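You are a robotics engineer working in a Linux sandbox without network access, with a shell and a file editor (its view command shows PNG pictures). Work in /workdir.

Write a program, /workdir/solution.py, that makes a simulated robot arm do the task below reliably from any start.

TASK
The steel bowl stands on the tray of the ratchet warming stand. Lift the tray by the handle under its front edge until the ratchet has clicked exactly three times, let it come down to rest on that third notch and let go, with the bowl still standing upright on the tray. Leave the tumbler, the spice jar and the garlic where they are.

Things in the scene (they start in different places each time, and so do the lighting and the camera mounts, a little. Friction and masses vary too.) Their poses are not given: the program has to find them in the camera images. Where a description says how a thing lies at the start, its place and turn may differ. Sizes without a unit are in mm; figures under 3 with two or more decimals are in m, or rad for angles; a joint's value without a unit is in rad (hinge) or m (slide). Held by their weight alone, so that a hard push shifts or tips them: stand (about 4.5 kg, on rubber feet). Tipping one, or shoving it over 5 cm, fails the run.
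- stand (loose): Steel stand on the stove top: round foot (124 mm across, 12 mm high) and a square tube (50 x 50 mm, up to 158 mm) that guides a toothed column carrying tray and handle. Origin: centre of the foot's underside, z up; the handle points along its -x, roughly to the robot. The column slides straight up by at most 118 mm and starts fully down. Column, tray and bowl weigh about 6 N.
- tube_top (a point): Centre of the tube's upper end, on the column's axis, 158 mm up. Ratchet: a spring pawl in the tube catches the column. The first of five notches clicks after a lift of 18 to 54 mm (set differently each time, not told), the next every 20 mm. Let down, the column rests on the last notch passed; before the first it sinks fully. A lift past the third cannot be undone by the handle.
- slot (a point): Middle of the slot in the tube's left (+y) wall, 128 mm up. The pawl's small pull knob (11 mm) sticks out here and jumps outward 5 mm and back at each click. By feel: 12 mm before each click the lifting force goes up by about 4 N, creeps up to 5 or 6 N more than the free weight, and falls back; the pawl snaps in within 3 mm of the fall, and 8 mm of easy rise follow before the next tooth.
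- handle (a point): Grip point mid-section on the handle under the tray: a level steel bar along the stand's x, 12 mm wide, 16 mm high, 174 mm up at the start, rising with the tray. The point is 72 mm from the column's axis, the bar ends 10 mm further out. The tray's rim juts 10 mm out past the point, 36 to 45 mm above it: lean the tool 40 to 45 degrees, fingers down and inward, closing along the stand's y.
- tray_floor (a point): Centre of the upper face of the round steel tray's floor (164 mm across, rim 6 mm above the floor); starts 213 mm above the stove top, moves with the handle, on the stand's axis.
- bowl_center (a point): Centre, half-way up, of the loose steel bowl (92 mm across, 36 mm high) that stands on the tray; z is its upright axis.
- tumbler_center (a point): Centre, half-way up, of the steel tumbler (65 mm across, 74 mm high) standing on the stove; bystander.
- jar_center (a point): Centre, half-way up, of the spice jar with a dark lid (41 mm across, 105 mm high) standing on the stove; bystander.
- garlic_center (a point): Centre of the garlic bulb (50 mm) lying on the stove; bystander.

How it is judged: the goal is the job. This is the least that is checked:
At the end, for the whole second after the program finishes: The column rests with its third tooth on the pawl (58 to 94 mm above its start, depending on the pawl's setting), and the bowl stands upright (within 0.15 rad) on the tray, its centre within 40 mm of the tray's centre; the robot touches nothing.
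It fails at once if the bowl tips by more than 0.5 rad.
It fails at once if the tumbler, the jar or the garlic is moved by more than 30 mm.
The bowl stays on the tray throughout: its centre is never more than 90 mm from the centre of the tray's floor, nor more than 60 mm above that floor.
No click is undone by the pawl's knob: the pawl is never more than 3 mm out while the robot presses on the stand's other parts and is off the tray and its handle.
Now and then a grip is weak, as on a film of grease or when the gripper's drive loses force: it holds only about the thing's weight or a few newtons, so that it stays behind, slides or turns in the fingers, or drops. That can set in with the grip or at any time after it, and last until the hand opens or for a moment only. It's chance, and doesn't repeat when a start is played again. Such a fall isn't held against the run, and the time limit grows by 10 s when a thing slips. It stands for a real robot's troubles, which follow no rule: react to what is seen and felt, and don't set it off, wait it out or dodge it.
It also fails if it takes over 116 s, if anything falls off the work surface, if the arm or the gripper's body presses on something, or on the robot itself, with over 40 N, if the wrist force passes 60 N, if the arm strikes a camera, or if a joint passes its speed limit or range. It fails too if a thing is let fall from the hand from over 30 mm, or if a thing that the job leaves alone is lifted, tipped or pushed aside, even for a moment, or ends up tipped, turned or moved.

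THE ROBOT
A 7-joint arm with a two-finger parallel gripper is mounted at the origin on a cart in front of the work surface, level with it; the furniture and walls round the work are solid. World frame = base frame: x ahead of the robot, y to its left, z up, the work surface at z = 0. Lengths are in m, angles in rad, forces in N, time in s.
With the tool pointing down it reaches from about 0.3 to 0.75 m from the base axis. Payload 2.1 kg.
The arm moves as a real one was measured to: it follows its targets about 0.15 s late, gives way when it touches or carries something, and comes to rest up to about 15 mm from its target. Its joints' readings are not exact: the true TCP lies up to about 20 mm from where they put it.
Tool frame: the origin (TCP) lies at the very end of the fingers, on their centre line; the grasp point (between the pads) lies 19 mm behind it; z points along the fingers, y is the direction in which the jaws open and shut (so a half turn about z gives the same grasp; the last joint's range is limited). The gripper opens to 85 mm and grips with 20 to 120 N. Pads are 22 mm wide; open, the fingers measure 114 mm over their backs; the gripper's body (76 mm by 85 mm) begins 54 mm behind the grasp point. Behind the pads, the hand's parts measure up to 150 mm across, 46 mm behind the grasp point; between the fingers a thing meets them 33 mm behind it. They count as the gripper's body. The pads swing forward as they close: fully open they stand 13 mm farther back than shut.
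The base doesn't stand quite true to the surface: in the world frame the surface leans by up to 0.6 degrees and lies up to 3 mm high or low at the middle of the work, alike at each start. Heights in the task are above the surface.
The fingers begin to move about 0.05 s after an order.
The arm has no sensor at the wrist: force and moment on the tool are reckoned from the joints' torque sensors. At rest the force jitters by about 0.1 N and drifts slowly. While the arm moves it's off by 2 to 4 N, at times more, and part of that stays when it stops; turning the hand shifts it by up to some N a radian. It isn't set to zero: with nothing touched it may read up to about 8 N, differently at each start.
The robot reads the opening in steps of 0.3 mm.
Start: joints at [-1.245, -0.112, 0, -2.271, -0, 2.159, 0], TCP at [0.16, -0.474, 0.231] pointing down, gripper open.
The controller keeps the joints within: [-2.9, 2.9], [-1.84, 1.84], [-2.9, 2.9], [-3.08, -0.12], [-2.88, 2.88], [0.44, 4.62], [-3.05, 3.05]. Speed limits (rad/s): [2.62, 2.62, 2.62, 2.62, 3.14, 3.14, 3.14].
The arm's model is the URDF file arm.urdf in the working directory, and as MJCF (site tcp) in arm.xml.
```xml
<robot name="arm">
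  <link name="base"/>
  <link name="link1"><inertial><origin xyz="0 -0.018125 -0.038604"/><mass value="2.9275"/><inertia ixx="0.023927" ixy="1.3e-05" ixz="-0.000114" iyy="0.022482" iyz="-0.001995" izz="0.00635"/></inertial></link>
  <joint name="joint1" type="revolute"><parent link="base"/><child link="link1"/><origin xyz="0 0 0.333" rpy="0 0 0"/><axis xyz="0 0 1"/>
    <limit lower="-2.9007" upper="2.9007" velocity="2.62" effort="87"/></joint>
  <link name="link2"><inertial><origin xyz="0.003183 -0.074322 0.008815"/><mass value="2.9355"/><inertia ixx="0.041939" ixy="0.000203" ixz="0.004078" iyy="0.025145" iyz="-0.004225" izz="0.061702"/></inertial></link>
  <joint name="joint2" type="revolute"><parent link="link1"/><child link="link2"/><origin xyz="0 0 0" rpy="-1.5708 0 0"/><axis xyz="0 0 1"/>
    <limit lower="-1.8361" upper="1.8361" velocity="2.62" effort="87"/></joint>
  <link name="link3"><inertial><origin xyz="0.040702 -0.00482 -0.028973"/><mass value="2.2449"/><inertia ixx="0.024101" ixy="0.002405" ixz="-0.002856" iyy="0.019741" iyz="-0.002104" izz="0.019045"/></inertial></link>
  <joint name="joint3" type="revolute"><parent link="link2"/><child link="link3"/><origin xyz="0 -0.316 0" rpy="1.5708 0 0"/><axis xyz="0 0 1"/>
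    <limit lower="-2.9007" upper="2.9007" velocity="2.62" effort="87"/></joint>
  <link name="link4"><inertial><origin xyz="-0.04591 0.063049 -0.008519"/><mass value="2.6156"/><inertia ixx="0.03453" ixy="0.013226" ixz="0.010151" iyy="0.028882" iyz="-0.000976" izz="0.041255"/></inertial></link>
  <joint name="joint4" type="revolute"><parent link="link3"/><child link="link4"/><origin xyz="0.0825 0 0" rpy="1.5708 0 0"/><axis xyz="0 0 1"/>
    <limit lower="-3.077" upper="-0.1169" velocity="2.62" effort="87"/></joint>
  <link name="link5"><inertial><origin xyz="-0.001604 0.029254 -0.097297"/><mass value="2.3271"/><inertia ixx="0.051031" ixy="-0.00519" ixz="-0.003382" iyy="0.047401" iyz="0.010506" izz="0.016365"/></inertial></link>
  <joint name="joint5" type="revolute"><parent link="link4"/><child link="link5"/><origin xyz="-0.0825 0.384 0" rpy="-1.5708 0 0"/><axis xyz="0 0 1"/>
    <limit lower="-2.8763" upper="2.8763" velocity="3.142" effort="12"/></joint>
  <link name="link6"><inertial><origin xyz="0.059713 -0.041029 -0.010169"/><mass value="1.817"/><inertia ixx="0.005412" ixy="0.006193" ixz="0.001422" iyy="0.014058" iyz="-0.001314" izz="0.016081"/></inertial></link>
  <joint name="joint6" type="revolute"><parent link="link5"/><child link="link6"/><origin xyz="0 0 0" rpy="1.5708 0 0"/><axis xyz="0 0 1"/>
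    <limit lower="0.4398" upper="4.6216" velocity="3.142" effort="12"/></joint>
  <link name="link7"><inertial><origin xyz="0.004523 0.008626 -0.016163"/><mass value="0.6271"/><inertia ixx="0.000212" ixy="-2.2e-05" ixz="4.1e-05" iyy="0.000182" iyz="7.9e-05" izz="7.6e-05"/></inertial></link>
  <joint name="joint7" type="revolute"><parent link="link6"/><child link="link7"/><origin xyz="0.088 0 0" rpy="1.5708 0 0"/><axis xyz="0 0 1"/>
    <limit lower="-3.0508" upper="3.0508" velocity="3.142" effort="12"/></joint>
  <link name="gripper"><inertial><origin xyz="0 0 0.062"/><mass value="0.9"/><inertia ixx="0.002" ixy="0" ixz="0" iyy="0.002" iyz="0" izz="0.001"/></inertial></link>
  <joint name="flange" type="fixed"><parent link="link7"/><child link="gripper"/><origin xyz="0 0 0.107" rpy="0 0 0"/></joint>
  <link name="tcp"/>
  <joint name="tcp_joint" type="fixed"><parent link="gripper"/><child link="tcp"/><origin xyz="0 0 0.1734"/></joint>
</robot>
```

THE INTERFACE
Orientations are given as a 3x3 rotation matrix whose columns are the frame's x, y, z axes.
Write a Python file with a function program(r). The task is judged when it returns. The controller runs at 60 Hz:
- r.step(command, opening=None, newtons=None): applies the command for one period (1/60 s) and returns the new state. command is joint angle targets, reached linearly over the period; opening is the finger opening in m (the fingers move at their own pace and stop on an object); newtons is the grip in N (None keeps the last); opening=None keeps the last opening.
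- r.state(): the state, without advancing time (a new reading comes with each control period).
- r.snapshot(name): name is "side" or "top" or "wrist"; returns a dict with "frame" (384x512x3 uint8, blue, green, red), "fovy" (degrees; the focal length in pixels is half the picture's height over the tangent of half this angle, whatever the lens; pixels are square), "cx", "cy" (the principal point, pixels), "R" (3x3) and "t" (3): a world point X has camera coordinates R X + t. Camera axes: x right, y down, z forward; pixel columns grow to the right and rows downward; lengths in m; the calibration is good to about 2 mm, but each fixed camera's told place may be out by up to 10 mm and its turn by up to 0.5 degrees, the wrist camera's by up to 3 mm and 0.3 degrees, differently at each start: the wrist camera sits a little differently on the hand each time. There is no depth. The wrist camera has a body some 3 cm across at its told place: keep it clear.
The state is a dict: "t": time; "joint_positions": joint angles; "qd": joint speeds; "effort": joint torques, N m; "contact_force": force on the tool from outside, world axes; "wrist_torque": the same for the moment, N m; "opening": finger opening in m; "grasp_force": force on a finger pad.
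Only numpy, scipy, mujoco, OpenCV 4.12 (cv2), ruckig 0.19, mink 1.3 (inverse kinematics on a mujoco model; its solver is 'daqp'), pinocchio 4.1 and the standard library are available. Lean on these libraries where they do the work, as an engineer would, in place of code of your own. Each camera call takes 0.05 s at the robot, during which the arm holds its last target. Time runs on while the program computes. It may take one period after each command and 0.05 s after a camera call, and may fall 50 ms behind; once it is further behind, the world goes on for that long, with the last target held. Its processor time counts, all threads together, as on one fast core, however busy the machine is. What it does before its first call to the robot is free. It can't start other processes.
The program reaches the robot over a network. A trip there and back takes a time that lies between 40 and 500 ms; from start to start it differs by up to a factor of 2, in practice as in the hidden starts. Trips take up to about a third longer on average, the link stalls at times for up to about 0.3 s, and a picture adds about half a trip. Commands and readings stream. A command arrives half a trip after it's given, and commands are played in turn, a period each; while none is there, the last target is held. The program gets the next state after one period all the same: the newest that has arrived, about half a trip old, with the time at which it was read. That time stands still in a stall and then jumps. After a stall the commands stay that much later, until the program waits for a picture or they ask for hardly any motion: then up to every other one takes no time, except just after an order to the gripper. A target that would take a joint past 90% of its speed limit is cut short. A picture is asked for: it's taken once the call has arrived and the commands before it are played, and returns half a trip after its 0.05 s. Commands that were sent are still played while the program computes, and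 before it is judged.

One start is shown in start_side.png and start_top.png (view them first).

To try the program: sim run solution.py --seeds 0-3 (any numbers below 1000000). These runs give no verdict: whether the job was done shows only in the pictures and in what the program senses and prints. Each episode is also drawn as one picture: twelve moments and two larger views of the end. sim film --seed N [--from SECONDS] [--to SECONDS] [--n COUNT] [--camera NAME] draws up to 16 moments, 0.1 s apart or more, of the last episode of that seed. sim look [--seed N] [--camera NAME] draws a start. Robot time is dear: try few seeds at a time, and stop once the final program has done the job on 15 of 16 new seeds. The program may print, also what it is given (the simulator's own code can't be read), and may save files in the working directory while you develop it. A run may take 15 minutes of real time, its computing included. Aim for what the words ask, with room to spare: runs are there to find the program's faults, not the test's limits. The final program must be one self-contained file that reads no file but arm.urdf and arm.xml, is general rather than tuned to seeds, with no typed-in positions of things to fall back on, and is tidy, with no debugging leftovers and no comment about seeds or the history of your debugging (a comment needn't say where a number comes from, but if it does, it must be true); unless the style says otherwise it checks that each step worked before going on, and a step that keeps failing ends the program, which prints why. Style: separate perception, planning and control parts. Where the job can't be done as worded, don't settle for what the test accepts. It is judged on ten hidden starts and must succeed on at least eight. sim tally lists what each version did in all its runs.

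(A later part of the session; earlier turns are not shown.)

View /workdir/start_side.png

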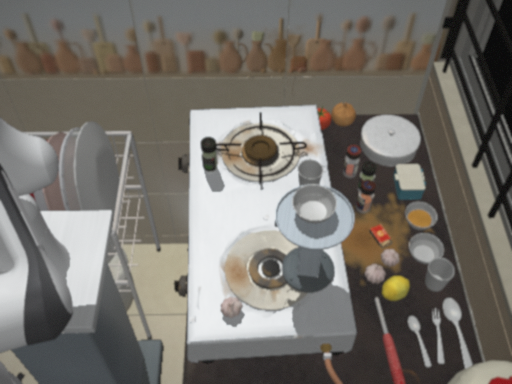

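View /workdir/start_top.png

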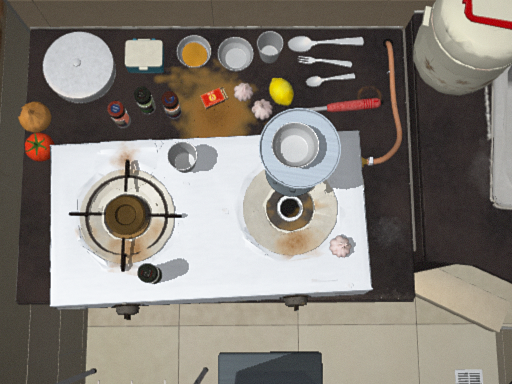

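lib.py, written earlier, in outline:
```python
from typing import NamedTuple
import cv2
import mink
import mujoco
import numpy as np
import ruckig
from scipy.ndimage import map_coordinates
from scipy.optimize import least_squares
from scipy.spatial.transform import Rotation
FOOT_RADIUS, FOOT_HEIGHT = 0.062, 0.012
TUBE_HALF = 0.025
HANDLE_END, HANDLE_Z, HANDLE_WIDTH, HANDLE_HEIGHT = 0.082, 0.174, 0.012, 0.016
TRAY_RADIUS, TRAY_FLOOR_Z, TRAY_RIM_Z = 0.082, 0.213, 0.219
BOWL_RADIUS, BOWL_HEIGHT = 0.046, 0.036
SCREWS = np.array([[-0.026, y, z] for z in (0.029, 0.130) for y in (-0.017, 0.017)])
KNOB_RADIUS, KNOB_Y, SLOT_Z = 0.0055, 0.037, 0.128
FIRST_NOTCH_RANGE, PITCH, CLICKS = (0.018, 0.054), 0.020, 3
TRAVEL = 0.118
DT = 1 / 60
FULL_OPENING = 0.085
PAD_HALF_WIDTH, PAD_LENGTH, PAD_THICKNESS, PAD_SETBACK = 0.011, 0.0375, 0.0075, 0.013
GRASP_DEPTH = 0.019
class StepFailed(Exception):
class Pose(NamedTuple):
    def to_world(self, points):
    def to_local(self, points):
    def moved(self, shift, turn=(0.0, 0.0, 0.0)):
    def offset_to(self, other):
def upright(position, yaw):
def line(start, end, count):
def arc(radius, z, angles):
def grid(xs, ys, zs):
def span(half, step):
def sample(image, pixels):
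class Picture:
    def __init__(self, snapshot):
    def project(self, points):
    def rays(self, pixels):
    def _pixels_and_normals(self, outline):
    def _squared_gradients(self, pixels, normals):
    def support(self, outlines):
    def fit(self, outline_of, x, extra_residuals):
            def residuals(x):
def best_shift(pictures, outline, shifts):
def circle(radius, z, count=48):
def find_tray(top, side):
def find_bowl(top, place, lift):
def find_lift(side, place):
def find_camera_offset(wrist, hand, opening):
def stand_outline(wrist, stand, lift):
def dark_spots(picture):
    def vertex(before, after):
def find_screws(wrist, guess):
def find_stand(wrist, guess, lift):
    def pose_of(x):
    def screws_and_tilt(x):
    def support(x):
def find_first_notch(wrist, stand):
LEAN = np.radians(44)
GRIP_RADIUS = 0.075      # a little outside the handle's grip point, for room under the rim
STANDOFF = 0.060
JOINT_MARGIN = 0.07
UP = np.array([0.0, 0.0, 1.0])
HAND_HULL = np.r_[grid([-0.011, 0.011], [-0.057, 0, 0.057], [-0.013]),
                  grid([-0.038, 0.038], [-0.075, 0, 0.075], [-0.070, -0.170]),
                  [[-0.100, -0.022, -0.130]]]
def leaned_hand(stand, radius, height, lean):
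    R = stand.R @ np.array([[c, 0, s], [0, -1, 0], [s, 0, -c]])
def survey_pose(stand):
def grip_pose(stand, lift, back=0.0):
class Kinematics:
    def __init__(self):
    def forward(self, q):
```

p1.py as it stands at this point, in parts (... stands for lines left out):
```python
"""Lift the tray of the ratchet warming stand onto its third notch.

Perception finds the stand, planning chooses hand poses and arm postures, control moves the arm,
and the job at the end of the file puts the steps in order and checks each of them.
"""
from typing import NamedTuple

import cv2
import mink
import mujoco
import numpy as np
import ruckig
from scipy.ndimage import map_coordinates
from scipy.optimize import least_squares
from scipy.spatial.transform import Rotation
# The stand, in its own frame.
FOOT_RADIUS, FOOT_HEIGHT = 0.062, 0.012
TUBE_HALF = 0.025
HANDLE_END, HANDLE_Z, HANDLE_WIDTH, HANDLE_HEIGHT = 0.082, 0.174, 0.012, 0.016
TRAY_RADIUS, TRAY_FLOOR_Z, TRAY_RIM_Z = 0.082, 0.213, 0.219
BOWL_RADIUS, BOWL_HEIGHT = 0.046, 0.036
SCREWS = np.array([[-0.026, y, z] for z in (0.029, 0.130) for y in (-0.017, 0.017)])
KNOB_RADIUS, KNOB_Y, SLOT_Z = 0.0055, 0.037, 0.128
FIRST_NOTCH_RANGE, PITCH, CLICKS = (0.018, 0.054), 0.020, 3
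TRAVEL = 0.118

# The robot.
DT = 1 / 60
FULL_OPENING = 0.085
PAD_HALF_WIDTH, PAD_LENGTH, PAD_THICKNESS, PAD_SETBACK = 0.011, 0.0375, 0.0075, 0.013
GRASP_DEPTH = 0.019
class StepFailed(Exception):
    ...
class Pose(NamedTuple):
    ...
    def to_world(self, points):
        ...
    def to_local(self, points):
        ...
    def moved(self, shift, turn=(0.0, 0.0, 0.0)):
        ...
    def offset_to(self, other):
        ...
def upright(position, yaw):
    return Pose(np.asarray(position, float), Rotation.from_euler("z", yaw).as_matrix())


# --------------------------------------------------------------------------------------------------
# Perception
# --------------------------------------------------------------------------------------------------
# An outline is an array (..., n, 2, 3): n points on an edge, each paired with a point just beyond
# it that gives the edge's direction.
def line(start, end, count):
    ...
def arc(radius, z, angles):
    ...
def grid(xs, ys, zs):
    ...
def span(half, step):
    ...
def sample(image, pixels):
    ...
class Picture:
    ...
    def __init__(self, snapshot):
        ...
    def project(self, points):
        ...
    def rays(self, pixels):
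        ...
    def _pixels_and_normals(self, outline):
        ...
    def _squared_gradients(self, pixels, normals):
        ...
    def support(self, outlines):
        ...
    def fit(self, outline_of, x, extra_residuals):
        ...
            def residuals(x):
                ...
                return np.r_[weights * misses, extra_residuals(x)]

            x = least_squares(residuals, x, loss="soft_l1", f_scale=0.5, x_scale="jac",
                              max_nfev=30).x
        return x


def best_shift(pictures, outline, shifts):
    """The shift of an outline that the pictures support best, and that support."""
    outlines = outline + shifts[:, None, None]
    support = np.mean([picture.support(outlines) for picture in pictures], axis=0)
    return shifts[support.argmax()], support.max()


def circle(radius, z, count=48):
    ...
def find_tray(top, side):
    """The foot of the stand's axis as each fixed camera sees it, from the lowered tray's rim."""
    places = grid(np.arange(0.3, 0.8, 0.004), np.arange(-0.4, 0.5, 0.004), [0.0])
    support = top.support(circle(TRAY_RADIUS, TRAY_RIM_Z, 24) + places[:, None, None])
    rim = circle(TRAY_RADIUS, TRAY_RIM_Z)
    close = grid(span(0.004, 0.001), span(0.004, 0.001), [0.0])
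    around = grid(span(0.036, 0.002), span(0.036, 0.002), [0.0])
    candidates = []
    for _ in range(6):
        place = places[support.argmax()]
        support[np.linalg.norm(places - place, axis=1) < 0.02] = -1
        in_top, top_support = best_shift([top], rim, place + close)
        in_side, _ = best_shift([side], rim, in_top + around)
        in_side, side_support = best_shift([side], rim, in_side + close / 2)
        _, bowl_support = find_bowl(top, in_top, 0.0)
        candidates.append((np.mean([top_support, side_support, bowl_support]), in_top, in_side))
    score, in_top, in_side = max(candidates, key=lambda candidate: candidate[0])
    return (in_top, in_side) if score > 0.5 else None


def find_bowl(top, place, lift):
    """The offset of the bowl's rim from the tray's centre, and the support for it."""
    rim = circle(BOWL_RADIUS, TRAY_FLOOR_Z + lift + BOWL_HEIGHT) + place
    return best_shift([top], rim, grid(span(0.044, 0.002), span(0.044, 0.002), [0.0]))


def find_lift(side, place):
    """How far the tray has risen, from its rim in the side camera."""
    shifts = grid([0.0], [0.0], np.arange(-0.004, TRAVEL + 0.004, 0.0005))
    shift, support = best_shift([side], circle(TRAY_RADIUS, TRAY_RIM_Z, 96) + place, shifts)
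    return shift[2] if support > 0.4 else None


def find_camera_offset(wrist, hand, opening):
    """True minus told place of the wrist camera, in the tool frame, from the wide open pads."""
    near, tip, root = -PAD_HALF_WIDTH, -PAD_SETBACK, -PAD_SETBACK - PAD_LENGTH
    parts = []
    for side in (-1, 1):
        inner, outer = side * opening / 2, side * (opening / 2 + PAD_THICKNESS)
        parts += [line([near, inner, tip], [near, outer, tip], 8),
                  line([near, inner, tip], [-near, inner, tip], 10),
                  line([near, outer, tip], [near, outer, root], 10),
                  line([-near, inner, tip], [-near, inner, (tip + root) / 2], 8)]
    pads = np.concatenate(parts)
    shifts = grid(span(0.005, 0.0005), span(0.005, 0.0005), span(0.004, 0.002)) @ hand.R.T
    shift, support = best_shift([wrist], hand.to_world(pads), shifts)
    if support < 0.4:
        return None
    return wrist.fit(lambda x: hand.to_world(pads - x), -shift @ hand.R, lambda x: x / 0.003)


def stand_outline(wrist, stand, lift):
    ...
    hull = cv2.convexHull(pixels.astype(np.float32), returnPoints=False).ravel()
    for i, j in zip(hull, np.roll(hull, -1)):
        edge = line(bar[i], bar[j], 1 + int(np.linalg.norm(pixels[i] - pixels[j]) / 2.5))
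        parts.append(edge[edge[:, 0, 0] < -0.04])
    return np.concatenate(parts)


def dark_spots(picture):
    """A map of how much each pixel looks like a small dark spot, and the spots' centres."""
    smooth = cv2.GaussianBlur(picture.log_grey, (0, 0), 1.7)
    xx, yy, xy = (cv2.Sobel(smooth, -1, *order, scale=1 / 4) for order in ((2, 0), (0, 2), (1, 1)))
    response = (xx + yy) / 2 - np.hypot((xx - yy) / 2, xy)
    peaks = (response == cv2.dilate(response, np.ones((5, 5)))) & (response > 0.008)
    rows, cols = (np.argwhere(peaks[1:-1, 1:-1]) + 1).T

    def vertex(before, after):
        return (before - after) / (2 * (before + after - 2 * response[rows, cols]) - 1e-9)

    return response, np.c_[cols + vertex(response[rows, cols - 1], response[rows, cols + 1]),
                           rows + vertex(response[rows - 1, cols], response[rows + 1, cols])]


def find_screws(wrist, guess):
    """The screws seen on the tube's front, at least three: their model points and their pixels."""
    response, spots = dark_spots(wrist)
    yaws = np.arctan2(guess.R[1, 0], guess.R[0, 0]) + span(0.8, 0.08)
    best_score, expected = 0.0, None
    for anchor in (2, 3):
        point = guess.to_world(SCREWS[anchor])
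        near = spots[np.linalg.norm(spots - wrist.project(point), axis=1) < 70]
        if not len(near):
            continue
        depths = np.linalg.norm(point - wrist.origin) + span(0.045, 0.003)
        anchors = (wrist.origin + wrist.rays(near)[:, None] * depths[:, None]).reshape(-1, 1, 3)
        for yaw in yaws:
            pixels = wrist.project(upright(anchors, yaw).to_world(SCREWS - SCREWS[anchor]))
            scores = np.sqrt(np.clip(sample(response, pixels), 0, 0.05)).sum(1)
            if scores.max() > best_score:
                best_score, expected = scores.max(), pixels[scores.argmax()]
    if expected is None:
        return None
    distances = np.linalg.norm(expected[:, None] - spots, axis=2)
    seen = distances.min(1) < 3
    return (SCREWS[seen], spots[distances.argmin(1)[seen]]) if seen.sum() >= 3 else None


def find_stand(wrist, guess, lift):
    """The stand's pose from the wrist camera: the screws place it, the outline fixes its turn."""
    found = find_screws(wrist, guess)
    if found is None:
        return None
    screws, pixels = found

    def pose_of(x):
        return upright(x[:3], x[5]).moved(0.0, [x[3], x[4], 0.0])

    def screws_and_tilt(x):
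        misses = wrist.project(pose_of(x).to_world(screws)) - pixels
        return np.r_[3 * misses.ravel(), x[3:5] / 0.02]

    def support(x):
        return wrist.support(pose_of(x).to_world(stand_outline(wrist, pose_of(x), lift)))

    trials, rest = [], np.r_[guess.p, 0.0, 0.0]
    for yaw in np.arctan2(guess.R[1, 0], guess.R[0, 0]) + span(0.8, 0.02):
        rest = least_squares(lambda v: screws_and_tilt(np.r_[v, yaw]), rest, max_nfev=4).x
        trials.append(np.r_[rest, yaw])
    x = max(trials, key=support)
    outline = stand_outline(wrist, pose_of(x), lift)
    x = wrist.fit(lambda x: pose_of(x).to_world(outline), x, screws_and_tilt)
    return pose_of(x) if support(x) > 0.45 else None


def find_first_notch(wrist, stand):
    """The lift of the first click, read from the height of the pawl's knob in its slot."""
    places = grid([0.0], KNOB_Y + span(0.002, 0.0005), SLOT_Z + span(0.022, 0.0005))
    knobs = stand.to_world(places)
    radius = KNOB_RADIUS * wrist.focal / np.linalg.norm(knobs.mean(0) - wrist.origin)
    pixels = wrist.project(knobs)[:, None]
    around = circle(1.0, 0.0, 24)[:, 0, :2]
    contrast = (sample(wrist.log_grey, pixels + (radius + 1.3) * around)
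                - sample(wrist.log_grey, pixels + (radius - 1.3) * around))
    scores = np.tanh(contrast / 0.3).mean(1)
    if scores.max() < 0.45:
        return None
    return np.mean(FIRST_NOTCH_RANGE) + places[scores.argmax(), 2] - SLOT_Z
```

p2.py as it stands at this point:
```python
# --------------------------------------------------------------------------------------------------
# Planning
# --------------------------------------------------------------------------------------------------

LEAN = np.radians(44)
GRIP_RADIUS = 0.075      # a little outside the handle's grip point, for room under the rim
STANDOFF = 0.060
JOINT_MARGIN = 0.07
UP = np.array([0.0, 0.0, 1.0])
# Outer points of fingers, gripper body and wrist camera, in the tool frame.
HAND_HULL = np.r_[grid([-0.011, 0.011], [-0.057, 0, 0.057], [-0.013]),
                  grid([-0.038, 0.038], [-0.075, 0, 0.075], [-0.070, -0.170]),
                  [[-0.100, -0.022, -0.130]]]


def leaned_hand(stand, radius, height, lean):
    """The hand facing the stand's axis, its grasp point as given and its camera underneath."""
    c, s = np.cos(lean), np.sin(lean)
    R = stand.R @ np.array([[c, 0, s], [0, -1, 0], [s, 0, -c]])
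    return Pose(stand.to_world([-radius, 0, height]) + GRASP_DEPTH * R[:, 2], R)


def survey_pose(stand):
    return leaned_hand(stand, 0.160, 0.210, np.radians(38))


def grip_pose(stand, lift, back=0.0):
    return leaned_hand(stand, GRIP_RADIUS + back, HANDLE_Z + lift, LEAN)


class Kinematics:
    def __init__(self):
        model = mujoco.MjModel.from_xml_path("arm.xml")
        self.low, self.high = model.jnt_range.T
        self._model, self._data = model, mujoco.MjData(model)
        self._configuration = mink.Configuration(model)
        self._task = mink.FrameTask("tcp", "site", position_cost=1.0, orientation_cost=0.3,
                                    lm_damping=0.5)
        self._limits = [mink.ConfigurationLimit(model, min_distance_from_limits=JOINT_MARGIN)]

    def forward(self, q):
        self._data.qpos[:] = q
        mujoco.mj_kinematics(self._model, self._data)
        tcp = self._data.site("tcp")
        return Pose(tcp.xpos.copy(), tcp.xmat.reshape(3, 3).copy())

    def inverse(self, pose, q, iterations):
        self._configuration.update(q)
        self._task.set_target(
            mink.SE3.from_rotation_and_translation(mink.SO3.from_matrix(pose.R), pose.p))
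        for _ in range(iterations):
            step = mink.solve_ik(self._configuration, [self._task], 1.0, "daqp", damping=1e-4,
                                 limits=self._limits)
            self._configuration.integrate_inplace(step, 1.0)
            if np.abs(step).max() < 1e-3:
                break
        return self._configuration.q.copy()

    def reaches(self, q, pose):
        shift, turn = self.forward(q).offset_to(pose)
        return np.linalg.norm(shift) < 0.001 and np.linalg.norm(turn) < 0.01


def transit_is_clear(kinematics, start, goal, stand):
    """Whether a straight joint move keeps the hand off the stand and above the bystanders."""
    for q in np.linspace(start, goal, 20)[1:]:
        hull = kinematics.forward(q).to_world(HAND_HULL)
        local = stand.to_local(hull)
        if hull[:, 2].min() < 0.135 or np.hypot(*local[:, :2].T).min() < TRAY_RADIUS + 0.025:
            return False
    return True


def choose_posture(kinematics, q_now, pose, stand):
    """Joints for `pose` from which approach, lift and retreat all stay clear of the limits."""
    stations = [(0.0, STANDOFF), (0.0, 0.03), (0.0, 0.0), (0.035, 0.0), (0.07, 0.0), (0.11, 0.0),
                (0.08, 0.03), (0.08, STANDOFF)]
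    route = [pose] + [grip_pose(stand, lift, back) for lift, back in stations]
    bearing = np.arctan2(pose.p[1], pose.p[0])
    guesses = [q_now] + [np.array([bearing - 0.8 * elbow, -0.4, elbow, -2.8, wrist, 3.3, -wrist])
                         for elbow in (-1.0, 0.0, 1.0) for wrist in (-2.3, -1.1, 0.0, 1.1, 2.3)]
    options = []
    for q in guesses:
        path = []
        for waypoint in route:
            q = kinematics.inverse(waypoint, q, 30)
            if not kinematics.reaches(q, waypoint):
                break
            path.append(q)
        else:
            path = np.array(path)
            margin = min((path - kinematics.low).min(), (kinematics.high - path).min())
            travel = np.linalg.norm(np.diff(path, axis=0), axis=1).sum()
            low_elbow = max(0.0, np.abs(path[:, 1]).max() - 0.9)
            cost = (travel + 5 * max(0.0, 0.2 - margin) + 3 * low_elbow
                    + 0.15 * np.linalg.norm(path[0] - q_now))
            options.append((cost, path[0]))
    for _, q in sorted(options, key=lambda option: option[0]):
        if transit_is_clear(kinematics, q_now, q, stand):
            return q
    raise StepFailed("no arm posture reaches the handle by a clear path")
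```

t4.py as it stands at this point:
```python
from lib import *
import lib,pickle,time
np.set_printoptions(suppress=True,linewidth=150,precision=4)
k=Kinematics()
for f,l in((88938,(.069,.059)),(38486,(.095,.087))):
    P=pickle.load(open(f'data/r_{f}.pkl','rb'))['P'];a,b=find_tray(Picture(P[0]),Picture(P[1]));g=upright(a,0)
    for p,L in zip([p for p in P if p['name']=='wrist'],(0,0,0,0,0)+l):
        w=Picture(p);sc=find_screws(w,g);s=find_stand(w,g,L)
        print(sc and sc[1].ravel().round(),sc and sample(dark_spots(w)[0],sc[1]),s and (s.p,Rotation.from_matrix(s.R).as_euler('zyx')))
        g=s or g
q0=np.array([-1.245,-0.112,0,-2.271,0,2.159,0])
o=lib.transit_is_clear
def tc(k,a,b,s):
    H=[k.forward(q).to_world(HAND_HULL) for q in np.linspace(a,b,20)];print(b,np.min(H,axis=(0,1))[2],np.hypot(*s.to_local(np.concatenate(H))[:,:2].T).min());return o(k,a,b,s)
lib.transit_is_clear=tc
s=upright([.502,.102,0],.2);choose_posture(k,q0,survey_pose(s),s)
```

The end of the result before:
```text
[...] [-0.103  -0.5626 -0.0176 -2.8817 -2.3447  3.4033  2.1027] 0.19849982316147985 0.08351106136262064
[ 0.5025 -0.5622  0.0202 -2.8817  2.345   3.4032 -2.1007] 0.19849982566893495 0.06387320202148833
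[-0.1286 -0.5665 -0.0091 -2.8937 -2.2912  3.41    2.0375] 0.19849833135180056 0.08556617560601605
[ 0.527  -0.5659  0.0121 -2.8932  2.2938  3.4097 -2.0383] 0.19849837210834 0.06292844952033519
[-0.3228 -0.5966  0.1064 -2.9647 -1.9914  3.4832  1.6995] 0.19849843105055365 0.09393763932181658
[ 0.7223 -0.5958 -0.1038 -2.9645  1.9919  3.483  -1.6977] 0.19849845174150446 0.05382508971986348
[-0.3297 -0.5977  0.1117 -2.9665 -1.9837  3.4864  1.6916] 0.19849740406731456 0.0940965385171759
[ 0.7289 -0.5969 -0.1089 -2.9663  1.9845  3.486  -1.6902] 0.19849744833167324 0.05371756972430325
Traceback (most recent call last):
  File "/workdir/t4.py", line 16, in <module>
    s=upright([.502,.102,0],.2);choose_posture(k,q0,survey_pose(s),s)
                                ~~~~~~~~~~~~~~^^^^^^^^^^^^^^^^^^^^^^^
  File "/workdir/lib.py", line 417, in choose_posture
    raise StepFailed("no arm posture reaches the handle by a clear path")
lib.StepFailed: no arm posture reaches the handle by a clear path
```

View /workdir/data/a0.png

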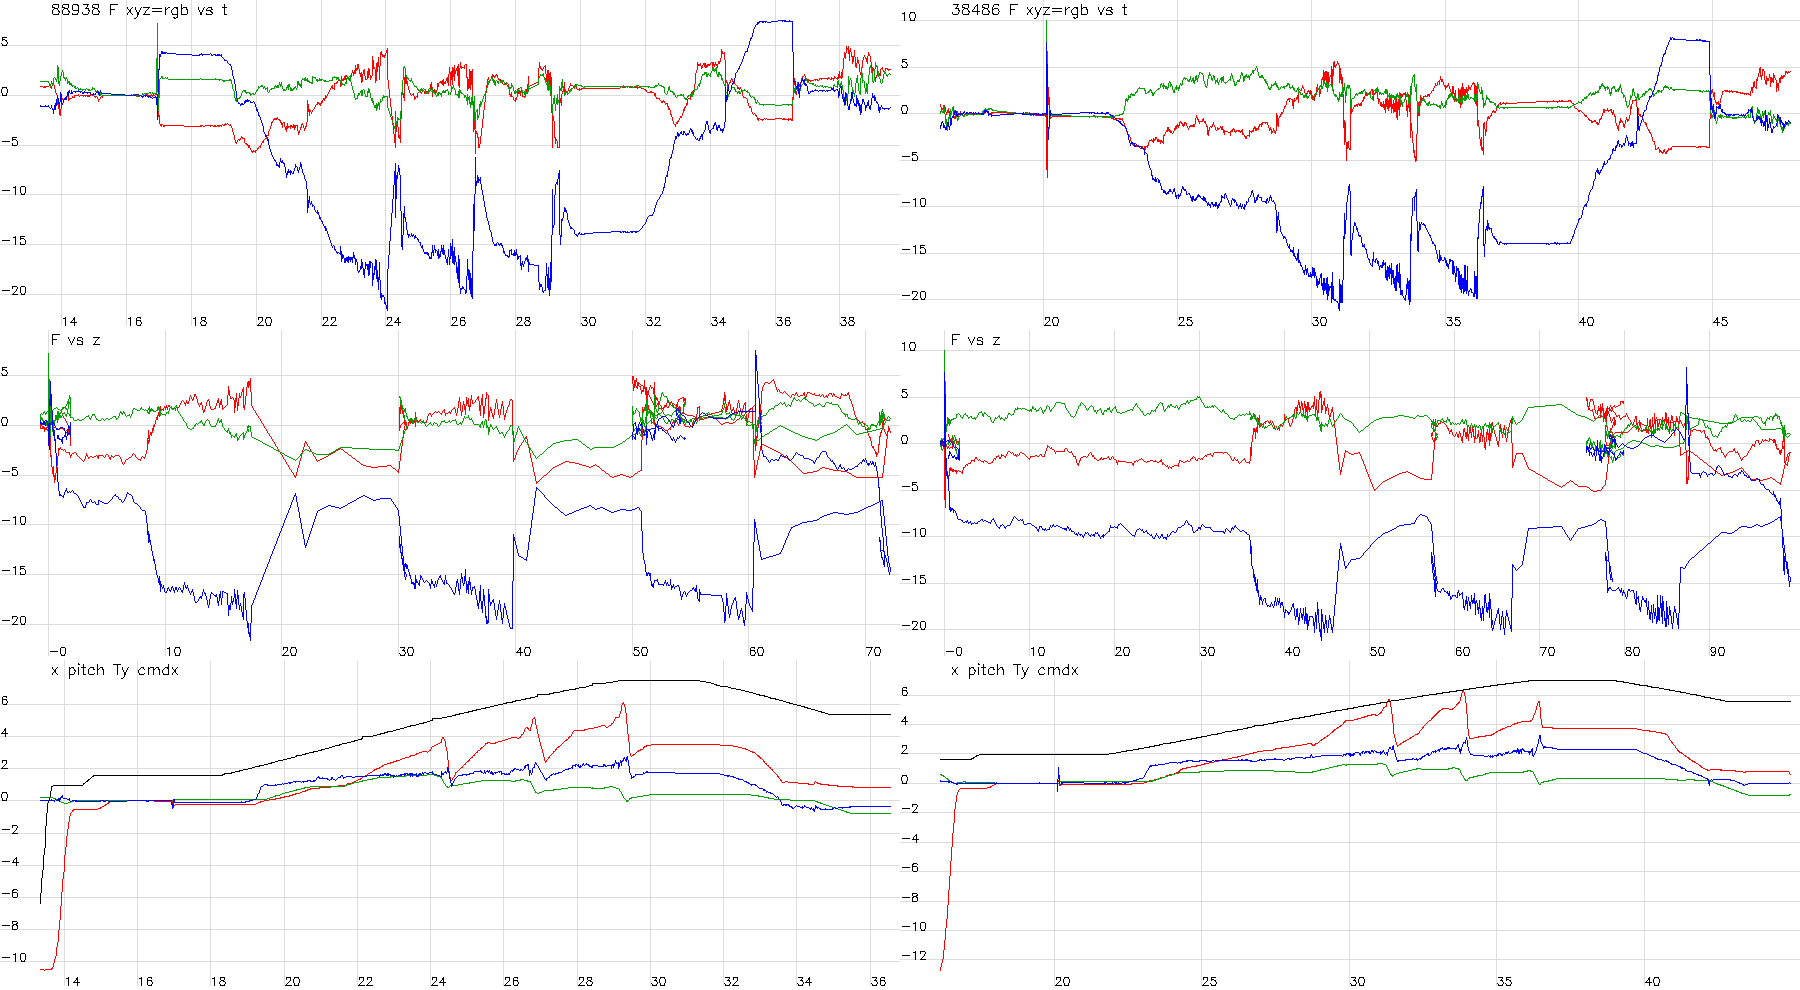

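```bash
cd /workdir; python3 - <<'E'
s=open('p1.py').read()+open('p2.py').read()
def rep(a,b):
    global s
    assert s.count(a)==1,a
    s=s.replace(a,b)
def between(a,b,new):
    global s
    i=s.index(a);j=s.index(b,i);s=s[:i]+new+s[j:]
rep('''def dark_spots(picture):
    """A map of how much each pixel looks like a small dark spot, and the spots' centres."""
    smooth = cv2.GaussianBlur(picture.log_grey, (0, 0), 1.7)
    xx, yy, xy = (cv2.Sobel(smooth, -1, *order, scale=1 / 4) for order in ((2, 0), (0, 2), (1, 1)))''','''def dark_spots(picture, radius):
    """A map of how much each pixel looks like a dark spot of this size, and the spots' centres."""
    sigma = 0.6 * radius
    smooth = cv2.GaussianBlur(picture.log_grey, (0, 0), sigma) * float(sigma ** 2 / 4)
    xx, yy, xy = (cv2.Sobel(smooth, -1, *order) for order in ((2, 0), (0, 2), (1, 1)))''')
rep("response > 0.008","response > 0.025")
between("    response, spots = dark_spots(wrist)","    if expected is None",'''    distance = np.linalg.norm(guess.to_world(SCREWS[2]) - wrist.origin)
    response, spots = dark_spots(wrist, SCREW_RADIUS * wrist.focal / distance)
    evidence = np.sqrt(np.clip(cv2.dilate(response, np.ones((3, 3))), 0, 0.15))
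    angles = grid(span(0.06, 0.02), [0.0], yaw_of(guess) + span(0.75, 0.15))
    turns = Rotation.from_euler("xyz", angles).as_matrix()
    best_score, expected = 0.0, None
    for anchor in SCREWS[2:]:
        near = spots[np.linalg.norm(spots - wrist.project(guess.to_world(anchor)), axis=1) < 70]
        if not len(near):
            continue
        depths = distance + span(0.048, 0.004)
        places = (wrist.origin + wrist.rays(near)[:, None] * depths[:, None]).reshape(-1, 1, 3)
        for turn in turns:
            pixels = wrist.project(Pose(places, turn).to_world(SCREWS - anchor))
            scores = sample(evidence, pixels).sum(1)
            if scores.max() > best_score:
                best_score, expected = scores.max(), pixels[scores.argmax()]
''')
rep("distances.min(1) < 3","distances.min(1) < 4.5")
rep("np.arctan2(guess.R[1, 0], guess.R[0, 0]) + span(0.8, 0.02)","yaw_of(guess) + span(0.8, 0.02)")
rep('''as_matrix())


# ----''','''as_matrix())


def yaw_of(pose):
    return np.arctan2(pose.R[1, 0], pose.R[0, 0])


# ----''')
rep("KNOB_RADIUS, KNOB_Y, SLOT_Z = 0.0055, 0.037, 0.128\n","SCREW_RADIUS = 0.003\nKNOB_RADIUS, KNOB_Y, SLOT_Z = 0.0055, 0.037, 0.128\nFIRST_TOOTH_Z = 0.097    # the knob's height less the lift at which the first notch clicks\n")
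rep("np.mean(FIRST_NOTCH_RANGE) + places[scores.argmax(), 2] - SLOT_Z","places[scores.argmax(), 2] - FIRST_TOOTH_Z")
rep("SLOT_Z + span(0.022, 0.0005)","SLOT_Z + span(0.026, 0.0005)")
between("    shifts = grid([0.0], [0.0], np.arange(-0.004, TRAVEL","\n\ndef find_camera_offset",'''    shifts = grid(span(0.006, 0.002), [0.0], np.arange(-0.004, TRAVEL + 0.004, 0.002))
    shift, _ = best_shift(side, circle(TRAY_RADIUS, TRAY_RIM_Z) + place, shifts)
    shifts = shift + grid(span(0.001, 0.001), [0.0], span(0.003, 0.0005))
    shift, support = best_shift(side, circle(TRAY_RADIUS, TRAY_RIM_Z, 96) + place, shifts)
    return shift[2] if support > 0.35 else None
''')
between("def best_shift","    return shifts[support.argmax()]",'''def best_shift(picture, outline, shifts):
    """The shift of an outline that the picture supports best, and that support."""
    support = picture.support(outline + shifts[:, None, None])
''')
s=s.replace("best_shift([top]","best_shift(top").replace("best_shift([side]","best_shift(side")
rep('''# --------------------------------------------------------------------------------------------------
# Planning''','''class Feel:
    """Reads the ratchet from the lifting force: high on a tooth, falling sharply at the click."""

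    def __init__(self):
        self._recent = deque(maxlen=45)
        self._lightest = np.inf
        self.on_tooth = False

    def update(self, lift, load, airborne):
        """Take in a reading; returns the lift at which the force fell, if it just has."""
        if airborne:
            self._lightest = min(self._lightest, load)
        self.on_tooth = load > self._lightest + 3.0
        self._recent.append((lift, load))
        lifts, loads = np.array(self._recent).T
        high = np.percentile(loads, 75)
        if high - load < 3.5:
            return None
        self._recent.clear()
        return lifts[loads > high - 1.5][-1]


# --------------------------------------------------------------------------------------------------
# Planning''')
rep("from typing","from collections import deque\nfrom typing")
between("def transit_is_clear","def choose_posture",'''def curve(path, share):
    """A point on the quadratic Bezier curve given by three joint vectors."""
    start, control, goal = path
    return (1 - share) ** 2 * start + 2 * share * (1 - share) * control + share ** 2 * goal


def is_clear(kinematics, path, stand):
    """Whether the hand stays off the stand, off the robot's base and above the bystanders."""
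    hull = np.concatenate([kinematics.forward(curve(path, share)).to_world(HAND_HULL)
                           for share in np.linspace(0.1, 1, 19)])
    local = stand.to_local(hull)
    return (local[:, 2].min() > 0.14 and np.hypot(*hull[:, :2].T).min() > 0.14
            and np.hypot(*local[:, :2].T).min() > TRAY_RADIUS + 0.035)


def joint_paths(kinematics, start, goal, stand):
    """Ways from start to goal: straight, turning the base last, or bowed away from the stand."""
    middle = (start + goal) / 2
    yield start, middle, goal
    yield start, np.r_[start[0], goal[1:]], goal
    away = kinematics.forward(middle).moved(-0.04 * stand.R[:, 0] + 0.02 * UP)
    yield start, 2 * kinematics.inverse(away, middle, 10) - middle, goal


''')
rep('''def choose_posture(kinematics, q_now, pose, stand):
    """Joints for `pose` from which approach, lift and retreat all stay clear of the limits."""''','''def plan_transit(kinematics, q_now, pose, stand):
    """A joint path to `pose`, ending in a posture that suits the approach, lift and retreat."""''')
rep('''        if transit_is_clear(kinematics, q_now, q, stand):
            return q
''','''        for path in joint_paths(kinematics, q_now, q, stand):
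            if is_clear(kinematics, path, stand):
                return path
''')
s+='''class Ratchet:
    """Where the notches are believed to be: seen from the knob, then corrected by each click."""

    def __init__(self):
        self._sightings = []
        self._felt = None

    @property
    def first(self):
        if self._felt is None and len(self._sightings) >= 2:
            median = np.median(self._sightings)
            if np.sum(np.abs(np.array(self._sightings) - median) < 0.002) >= 2:
                return median
        return self._felt

    @property
    def goal(self):
        return (FIRST_NOTCH_RANGE[1] if self.first is None else self.first) + (CLICKS - 1) * PITCH

    def saw_knob(self, first):
        if first is not None:
            self._sightings.append(first)

    def notch_at(self, lift):
        """Record a click or a rest at this lift; the notch's number, or None if none fits."""
        if lift < FIRST_NOTCH_RANGE[0] - 0.007:
            self._felt = None
            return 0
        first = lift if self.first is None else self.first
        passed = round((lift - first) / PITCH)
        if passed < 0 or abs(lift - first - passed * PITCH) > 0.007:
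            return None
        self._felt = lift - passed * PITCH
        return passed + 1


# --------------------------------------------------------------------------------------------------
# Control
# --------------------------------------------------------------------------------------------------

def progress(distance, speed, acceleration):
    """The share of a jerk-limited rest-to-rest move that is done after each control period."""
    distance = max(distance, 1e-6)
    move, trajectory = ruckig.InputParameter(1), ruckig.Trajectory(1)
    move.current_position, move.target_position = [0.0], [distance]
    move.max_velocity, move.max_acceleration = [speed], [acceleration]
    move.max_jerk = [8 * acceleration]
    ruckig.Ruckig(1).calculate(move, trajectory)
    for t in np.arange(DT, trajectory.duration + DT, DT):
        yield trajectory.at_time(min(t, trajectory.duration))[0][0] / distance


class Arm:
    """Streams joint targets `q`, plus a trim that makes up for the joints' friction."""

    def __init__(self, robot, kinematics):
        self._robot, self._kinematics = robot, kinematics
        self.state = robot.state()
        self.q = np.array(self.state["joint_positions"])
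        self._trim = np.zeros(7)
        self._forces = deque([self.state["contact_force"]], maxlen=5)
        self._trips = []

    @property
    def hand(self):
        return self._kinematics.forward(self.state["joint_positions"])

    @property
    def target(self):
        return self._kinematics.forward(self.q)

    @property
    def force(self):
        return np.median(self._forces, axis=0)

    def picture(self, camera):
        """Take a picture; how long that takes also measures the network's round trip."""
        asked = self._robot.state()["t"]
        snapshot = self._robot.snapshot(camera)
        self.state = self._robot.state()
        self._trips.append((self.state["t"] - asked - 0.05) / 1.5)
        return Picture(snapshot)

    def _command(self):
        return np.clip(self.q + self._trim, self._kinematics.low + JOINT_MARGIN,
                       self._kinematics.high - JOINT_MARGIN)

    def _step(self, **gripper):
        self.state = self._robot.step(self._command(), **gripper)
        self._forces.append(self.state["contact_force"])

    def _hold(self, seconds):
        for _ in range(round(seconds / DT)):
            self._step()

    def settle(self):
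        """Wait until the commands have been played and the arm and fingers stand still."""
        self._hold(np.median(self._trips) + 0.1)
        for _ in range(20):
            before = self.state
            self._hold(0.12)
            change = {key: np.abs(self.state[key] - before[key]).max()
                      for key in ("t", "joint_positions", "opening")}
            if change["t"] > 0.08 and change["joint_positions"] < 1e-3 and change["opening"] < 5e-4:
                return

    def follow(self, path):
        for share in progress(2 * np.abs(np.diff(path, axis=0)).max(), 1.2, 1.8):
            self.q = curve(path, share)
            self._step()
        self.settle()

    def move_straight(self, goal, speed, until=lambda: False):
        """Move the hand's target along a line; True if `until` cut the move short."""
        start = self.target
        shift, turn = start.offset_to(goal)
        for share in progress(max(np.linalg.norm(shift), 0.2 * np.linalg.norm(turn)), speed, 0.2):
            self.q = self._kinematics.inverse(start.moved(share * shift, share * turn), self.q, 2)
            self._step()
            if until():
                return True
        return False

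    def trim(self):
        """Push the joints through the distance by which they have stopped short."""
        error = self.q - self.state["joint_positions"]
        for _ in range(20):
            self._trim = np.clip(self._trim + error / 20, -0.05, 0.05)
            self._step()
        self.settle()

    def absorb_trim(self):
        """Fold the trim into the target, so that the command itself moves in straight lines."""
        self.q, self._trim = self._command(), np.zeros(7)

    def set_fingers(self, opening, newtons=None):
        self._step(opening=opening, newtons=newtons)
        self._hold(0.35)
        self.settle()


# --------------------------------------------------------------------------------------------------
# The job
# --------------------------------------------------------------------------------------------------

GRIP_FORCE = 70
LIFT_SPEED = 0.007
COUNTER_PULL = 0.004     # towards the robot, against the off-centre lift's tipping moment
OVERTRAVEL = 0.005       # past a notch, for the pawl to be sure to have snapped in
JAM_FORCE, BUMP_FORCE = 32, 12
MAX_GRIPS = 5


class Job:
    def __init__(self, robot):
        self.kinematics = Kinematics()
        self.arm = Arm(robot, self.kinematics)
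        self.ratchet = Ratchet()
        self.stand = self.place_in_top = self.place_in_side = None
        self.camera_offset = None
        self.unloaded_force = None
        self.lift = 0.0

    def run(self):
        self.locate_stand()
        for _ in range(MAX_GRIPS):
            if self.reach_handle() and self.grip_handle():
                self.raise_tray()
                self.set_down()
            self.let_go()
            notch = self.resting_notch()
            if notch is not None and notch >= CLICKS:
                break
        self.back_off(STANDOFF)
        self.check_result()

    def locate_stand(self):
        for _ in range(3):
            places = find_tray(self.arm.picture("top"), self.arm.picture("side"))
            if places is not None:
                break
        else:
            raise StepFailed("the fixed cameras do not show the tray")
        self.place_in_top, self.place_in_side = places
        place = np.mean(places, axis=0)
        self.stand = upright(place, np.arctan2(place[1], place[0]))
        self.go_to(survey_pose(self.stand))
        self.look_at_stand()
        self.go_to(grip_pose(self.stand, self.lift, STANDOFF))
        self.look_at_stand()

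    def go_to(self, pose):
        self.arm.follow(plan_transit(self.kinematics, self.arm.q, pose, self.stand))

    def look_at_stand(self):
        """Update the stand's pose from the wrist camera, changing the viewpoint if need be."""
        for sideways in (0.0, 0.012, -0.024):
            if sideways:
                shift = self.stand.R @ [-0.012, sideways, 0.0]
                self.arm.move_straight(self.arm.target.moved(shift), 0.04)
                self.arm.settle()
            wrist, hand = self.arm.picture("wrist"), self.arm.hand
            if self.camera_offset is None:
                self.camera_offset = find_camera_offset(wrist, hand, self.arm.state["opening"])
            if self.camera_offset is not None:
                wrist.origin += hand.R @ self.camera_offset
            stand = find_stand(wrist, self.stand, self.lift)
            if stand is not None:
                self.stand = stand
                self.ratchet.saw_knob(find_first_notch(wrist, stand))
                return
        raise StepFailed("the wrist camera does not show the stand")

    def look_at_tray(self):
        for _ in range(3):
            lift = find_lift(self.arm.picture("side"), self.place_in_side)
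            if lift is not None:
                self.lift = lift
                return
        raise StepFailed("the side camera does not show the tray")

    def reach_handle(self):
        """Bring the open fingers round the handle; True once the wrist camera shows them there."""
        arm = self.arm
        for back in (0.015, 0.0, 0.0, 0.0, 0.0):
            force = arm.force
            if arm.move_straight(grip_pose(self.stand, self.lift, back), 0.04,
                                 lambda: np.linalg.norm(arm.force - force) > BUMP_FORCE):
                print("The hand met something on its way to the handle.")
                self.back_off(0.03)
                self.look_at_stand()
                return False
            arm.settle()
            if np.linalg.norm(arm.hand.p - arm.target.p) > 0.0015:
                arm.trim()
            self.look_at_stand()
            shift, turn = arm.hand.offset_to(grip_pose(self.stand, self.lift))
            if np.linalg.norm(shift) < 0.003 and np.linalg.norm(turn) < 0.06:
                return True
        print("The hand did not line up with the handle.")
        return False

    def holds_handle(self):
        return abs(self.arm.state["opening"] - HANDLE_WIDTH) < 0.004

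    def load(self):
        return (self.unloaded_force - self.arm.force)[2]

    def grip_handle(self):
        self.unloaded_force = self.arm.force
        self.arm.set_fingers(0.0, GRIP_FORCE)
        if not self.holds_handle():
            print("The fingers did not close on the handle.")
        return self.holds_handle()

    def raise_tray(self):
        """Lift just past the third click, or until the tray is seen to stay behind the hand."""
        arm = self.arm
        grip, start = arm.hand, self.lift
        arm.absorb_trim()
        arm.move_straight(grip.moved(0.008 * UP - COUNTER_PULL * self.stand.R[:, 0]), 0.015)
        feel = Feel()
        while self.lift < self.ratchet.goal + OVERTRAVEL:
            fell_at = self.rise(feel, grip)
            self.look_at_tray()
            risen = arm.hand.p[2] - grip.p[2]
            lag = start + risen - self.lift
            if not self.holds_handle() or lag > 0.005 + 0.04 * risen:
                print(f"The grip slipped: the tray is {1000 * lag:.0f} mm behind the hand.")
                return
            if self.load() > JAM_FORCE:
                print("The column does not rise.")
                return
            notch = None if fell_at is None else self.ratchet.notch_at(fell_at)
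            if notch:
                print(f"Click {notch} felt at a lift of {1000 * fell_at:.0f} mm.")

    def rise(self, feel, grip):
        """Rise until a look is due; returns the lift at which the force fell, if it did."""
        arm = self.arm
        from_z, fell_at = arm.hand.p[2], None
        limit = self.ratchet.goal + OVERTRAVEL + 0.002

        def look_is_due():
            nonlocal fell_at
            z = arm.hand.p[2]
            lift = self.lift + z - from_z
            fell_at = feel.update(lift, self.load(), airborne=z > grip.p[2] + 0.003)
            return (fell_at is not None or lift > limit or self.load() > JAM_FORCE
                    or z - from_z > (0.018 if feel.on_tooth else 0.007) or not self.holds_handle())

        if not arm.move_straight(arm.target.moved(0.06 * UP), LIFT_SPEED, look_is_due):
            raise StepFailed("the arm does not follow the lift")
        return fell_at

    def set_down(self):
        """Lower the hand until the stand carries the tray and the hand bears down on it lightly."""
        floor = grip_pose(self.stand, max(0.0, self.lift - FIRST_NOTCH_RANGE[1] - OVERTRAVEL))
        drop = self.arm.target.p[2] - floor.p[2] + 0.012
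        self.arm.move_straight(self.arm.target.moved(COUNTER_PULL * self.stand.R[:, 0] - 0.004 * UP),
                               0.015)
        self.arm.move_straight(self.arm.target.moved(-drop * UP), LIFT_SPEED,
                               lambda: self.load() < -1.5)

    def let_go(self):
        for _ in range(3):
            self.arm.set_fingers(FULL_OPENING)
            if self.arm.state["opening"] > FULL_OPENING - 0.01:
                return
        raise StepFailed("the fingers do not open")

    def resting_notch(self):
        self.look_at_tray()
        return self.ratchet.notch_at(self.lift)

    def back_off(self, distance):
        self.arm.move_straight(self.arm.target.moved(-distance * self.stand.R[:, 0]), 0.05)
        self.arm.settle()

    def check_result(self):
        notch = self.resting_notch()
        if notch != CLICKS:
            raise StepFailed(f"the tray rests {1000 * self.lift:.0f} mm up (notch: {notch}), "
                             f"not on notch {CLICKS}")
        offset, support = find_bowl(self.arm.picture("top"), self.place_in_top, self.lift)
        if support < 0.5:
            raise StepFailed("the tray is on its notch, but the bowl is not seen upright on it")
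        print(f"Done: the tray rests on notch {notch}, {1000 * self.lift:.0f} mm up, with the bowl "
              f"{1000 * np.linalg.norm(offset):.0f} mm from its centre.")


def program(r):
    cv2.setNumThreads(1)
    try:
        Job(r).run()
    except StepFailed as failure:
        print(f"Stopped: {failure}.")
'''
open('solution.py','w').write(s)
E
sed -i 's/from lib import/from solution import/' pl.py
cat > t4.py <<'E'
from solution import *
import pickle,time,glob
np.set_printoptions(suppress=True,linewidth=170,precision=3)
k=Kinematics()
for f,l in((88938,(.069,.059)),(38486,(.095,.087))):
    P=pickle.load(open(f'data/r_{f}.pkl','rb'))['P'];a,b=find_tray(Picture(P[0]),Picture(P[1]));g=upright(a,0)
    for p,L in zip([p for p in P if p['name']=='wrist'],(0,0,0,0,0)+l):
        w=Picture(p);sc=find_screws(w,g);t=time.time();s=find_stand(w,g,L)
        print(len(sc[0]),s and (s.p,Rotation.from_matrix(s.R).as_euler('zyx'),(w.project(s.to_world(sc[0]))-sc[1]).ravel().round(1),'%.2f'%w.support(s.to_world(stand_outline(w,s,L)))),round(time.time()-t,2))
        g=s or g
q0=np.array([-1.245,-0.112,0,-2.271,0,2.159,0]);rng=np.random.default_rng(0)
for i in range(90):
    p=np.array([rng.uniform(.47,.67),rng.uniform(-.12,.17),0]);az=np.arctan2(p[1],p[0]);s=upright(p,az);dy=rng.uniform(-.6,.6);st=0
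    try:
        t=time.time();A=plan_transit(k,q0,survey_pose(s),s);st=1;s2=upright(p+rng.uniform(-.02,.02,3),az+dy).moved(0,rng.uniform(-.04,.04,3));B=plan_transit(k,A[2],grip_pose(s2,0,STANDOFF),s2)
        c=min(np.hypot(*s.to_local(k.forward(curve(A,u)).to_world(HAND_HULL))[:,:2].T).min() for u in np.linspace(0,1,40))
        if i<25: print(p,'%.2f'%dy,A[2],B[2],'%.3f %.2f'%(c,time.time()-t))
    except StepFailed: print('FAIL',st,p,dy)
E
OMP_NUM_THREADS=1 python3 t4.py
```

```text
4 (array([ 0.638, -0.069,  0.012]), array([-0.35 ,  0.018, -0.004]), array([-0.3, -0.4,  0.7, -0.2, -0.1, -0.2,  0.2, -0.2]), '0.70') 0.36
4 (array([ 0.63 , -0.066,  0.002]), array([-0.321,  0.035,  0.021]), array([-0.8, -0.5,  0.1, -0.4, -0.1, -1.4, -0. , -1.3]), '0.70') 0.34
4 (array([ 0.625, -0.067,  0.003]), array([-0.331,  0.027,  0.017]), array([-0.7, -0.8,  0.8, -0.6, -0.7, -1.1, -0. , -0.9]), '0.71') 0.34
4 (array([ 0.624, -0.067,  0.003]), array([-0.335,  0.029,  0.016]), array([-0.7, -0.9,  0.7, -0.5, -0.5, -1.4,  0.1, -1. ]), '0.75') 0.34
4 (array([ 0.624, -0.067,  0.004]), array([-0.304,  0.023,  0.012]), array([-0.9, -0.6,  0.6, -1.1, -0.9, -1.1, -0.1, -1.3]), '0.68') 0.36
4 (array([ 0.63 , -0.067,  0.004]), array([-0.331,  0.023,  0.016]), array([-0.3, -0.9,  1.1,  0. ,  0. ,  0.1,  0.7,  0.9]), '0.59') 0.33
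4 (array([ 0.629, -0.066,  0.004]), array([-0.287,  0.033,  0.016]), array([-1. , -0. ,  0. , -0.6, -0.5,  0.9,  0. ,  0.5]), '0.73') 0.34
4 (array([0.628, 0.037, 0.01 ]), array([ 0.337,  0.003, -0.005]), array([-0.3, -0.4,  0.5, -0.4, -0.2, -0.8,  0.2, -0.7]), '0.83') 0.35
4 (array([0.619, 0.024, 0.003]), array([ 0.313,  0.032, -0.033]), array([-0.2, -0.5,  1. , -0.3, -0.3, -1.1,  0.1, -0.8]), '0.72') 0.35
4 (array([0.619, 0.023, 0.003]), array([ 0.327,  0.027, -0.037]), array([-0.6, -0.2,  0.5, -0.6, -0.2, -1.1,  0.1, -1.3]), '0.67') 0.36
4 (array([0.619, 0.022, 0.003]), array([ 0.324,  0.027, -0.037]), array([-0.6, -0.2,  0.5, -0.6, -0.1, -1.2,  0.4, -1.1]), '0.65') 0.36
4 (array([0.619, 0.022, 0.003]), array([ 0.32 ,  0.026, -0.036]), array([-0.6, -0.2,  0.5, -0.5, -0.2, -1.2,  0.2, -1.3]), '0.66') 0.36
4 (array([0.624, 0.02 , 0.004]), array([ 0.33 ,  0.017, -0.035]), array([-0.6, -0. ,  0.3, -0.5, -0.5,  0.2,  0.2, -0.2]), '0.53') 0.36
4 (array([0.623, 0.022, 0.004]), array([ 0.322,  0.017, -0.032]), array([-0.2, -0.2,  0.7, -0.3, -0.5,  0. ,  0.2,  0.2]), '0.72') 0.37
[ 0.597 -0.042  0.   ] -0.55 [-0.182 -0.4   -0.07  -3.007 -0.629  3.29   0.467] [ 0.615 -0.249 -0.377 -2.695 -1.422  2.51   2.04 ] 0.130 0.18
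[0.657 0.117 0.   ] -0.60 [ 0.176 -0.194  0.    -2.834 -0.     3.304 -0.   ] [ 0.231  0.061  0.151 -2.388 -1.357  2.587  1.944] 0.140 0.18
[0.53  0.003 0.   ] -0.57 [-0.229 -0.491 -0.033 -2.812 -2.436  3.371  2.231] [ 0.016 -0.449  0.324 -2.926 -1.359  2.715  2.093] 0.139 0.16
[0.666 0.079 0.   ] 0.18 [ 0.118 -0.183  0.    -2.823 -0.     3.303 -0.   ] [ 0.834  0.394 -1.093 -2.587 -1.005  3.889  0.758] 0.140 0.19
[0.567 0.138 0.   ] 0.52 [-0.164 -0.514  0.717 -2.899  1.57   3.029 -1.177] [-0.415 -0.208  0.406 -2.737  1.656  2.564 -2.218] 0.143 0.17
[ 0.648 -0.054  0.   ] 0.15 [-0.083 -0.243  0.    -2.886 -0.     3.306 -0.   ] [ 0.118 -0.091 -0.325 -2.868 -0.331  3.524  0.101] 0.136 0.23
[ 0.537 -0.076  0.   ] -0.06 [-0.977 -0.554  0.43  -2.945 -1.668  3.601  1.445] [-1.751 -1.142  1.498 -3.007 -0.831  4.286  1.394] 0.117 0.17
[ 0.586 -0.033  0.   ] 0.21 [-0.465 -0.499  0.717 -2.887  1.574  3.036 -1.187] [-0.67  -0.339  0.717 -2.789  2.131  2.843 -2.139] 0.141 0.19
[0.558 0.157 0.   ] -0.00 [-0.123 -0.533  0.717 -2.914  1.565  3.02  -1.164] [ 0.271 -0.281  0.064 -2.669  2.806  3.111 -2.744] 0.143 0.18
[0.569 0.034 0.   ] 0.34 [-0.703 -0.444  0.398 -2.874 -1.634  3.518  1.423] [-0.977  0.035  0.393 -2.846 -1.28   3.831  0.372] 0.135 0.15
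[0.655 0.161 0.   ] -0.58 [ 0.24  -0.172  0.    -2.811 -0.     3.302 -0.   ] [ 0.352  0.085  0.145 -2.33  -1.284  2.573  1.866] 0.140 0.17
[0.634 0.019 0.   ] -0.32 [ 0.03  -0.292  0.    -2.934 -0.     3.305 -0.   ] [-0.582  0.397  1.122 -2.582  1.187  3.997 -0.7  ] 0.135 0.20
[0.478 0.092 0.   ] 0.14 [-0.101 -0.654 -0.023 -2.924 -2.48   3.434  2.245] [ 0.661 -0.662 -1.06  -2.97  -2.806  3.097  1.983] 0.138 0.13
[0.483 0.124 0.   ] -0.52 [-0.023 -0.606 -0.026 -2.894 -2.467  3.413  2.24 ] [-0.744 -1.268  1.194 -2.759 -1.904  3.788  2.981] 0.139 0.15
[ 0.648 -0.054  0.   ] -0.45 [-0.084 -0.245  0.    -2.887 -0.     3.306 -0.   ] [ 0.678 -0.083 -0.606 -2.562 -1.613  2.705  2.082] 0.136 0.21
[0.553 0.117 0.   ] 0.15 [-0.554 -0.463  0.393 -2.888 -1.644  3.528  1.429] [ 0.541 -0.175 -0.66  -2.997 -0.541  3.586  0.101] 0.138 0.16
[0.551 0.144 0.   ] -0.55 [-0.507 -0.447  0.397 -2.876 -1.635  3.519  1.424] [ 0.973 -0.203 -0.382 -2.681 -1.457  2.451  2.113] 0.139 0.15
[ 0.601 -0.041  0.   ] 0.24 [-0.169 -0.393 -0.056 -3.007 -0.541  3.292  0.401] [-0.799 -0.249  0.729 -2.672  2.003  2.844 -2.112] 0.131 0.17
[0.568 0.163 0.   ] 0.33 [-0.134 -0.482  0.718 -2.874  1.578  3.043 -1.198] [-0.427 -0.356  0.57  -2.799  1.805  2.635 -2.038] 0.143 0.18
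[ 0.669 -0.028  0.   ] -0.38 [-0.042 -0.187  0.    -2.827 -0.     3.303 -0.   ] [-0.58   0.445  1.059 -2.302  1.466  3.962 -1.002] 0.139 0.20
[ 0.642 -0.048  0.   ] -0.43 [-0.075 -0.263  0.    -2.906 -0.     3.306 -0.   ] [-0.028  0.001  0.116 -2.515 -1.614  2.74   2.062] 0.136 0.20
[ 0.586 -0.064  0.   ] 0.03 [-0.52  -0.49   0.717 -2.88   1.576  3.04  -1.193] [ 0.073 -0.258 -0.211 -2.658  2.806  3.071 -2.892] 0.141 0.21
[0.666 0.051 0.   ] -0.22 [ 0.077 -0.193  0.    -2.833 -0.     3.304 -0.   ] [ 0.088 -0.003 -0.026 -2.484 -2.266  2.999  2.394] 0.139 0.19
[0.484 0.025 0.   ] 0.29 [-0.243 -0.661 -0.022 -2.929 -2.482  3.437  2.246] [ 0.621 -0.736 -1.402 -2.896 -2.806  3.184  1.615] 0.136 0.13
[0.645 0.017 0.   ] 0.50 [ 0.026 -0.26   0.    -2.903 -0.     3.306 -0.   ] [-0.01   0.014 -0.098 -2.52   1.736  2.718 -2.279] 0.136 0.20
FAIL 1 [0.503 0.114 0.   ] -0.5728673633437439
```

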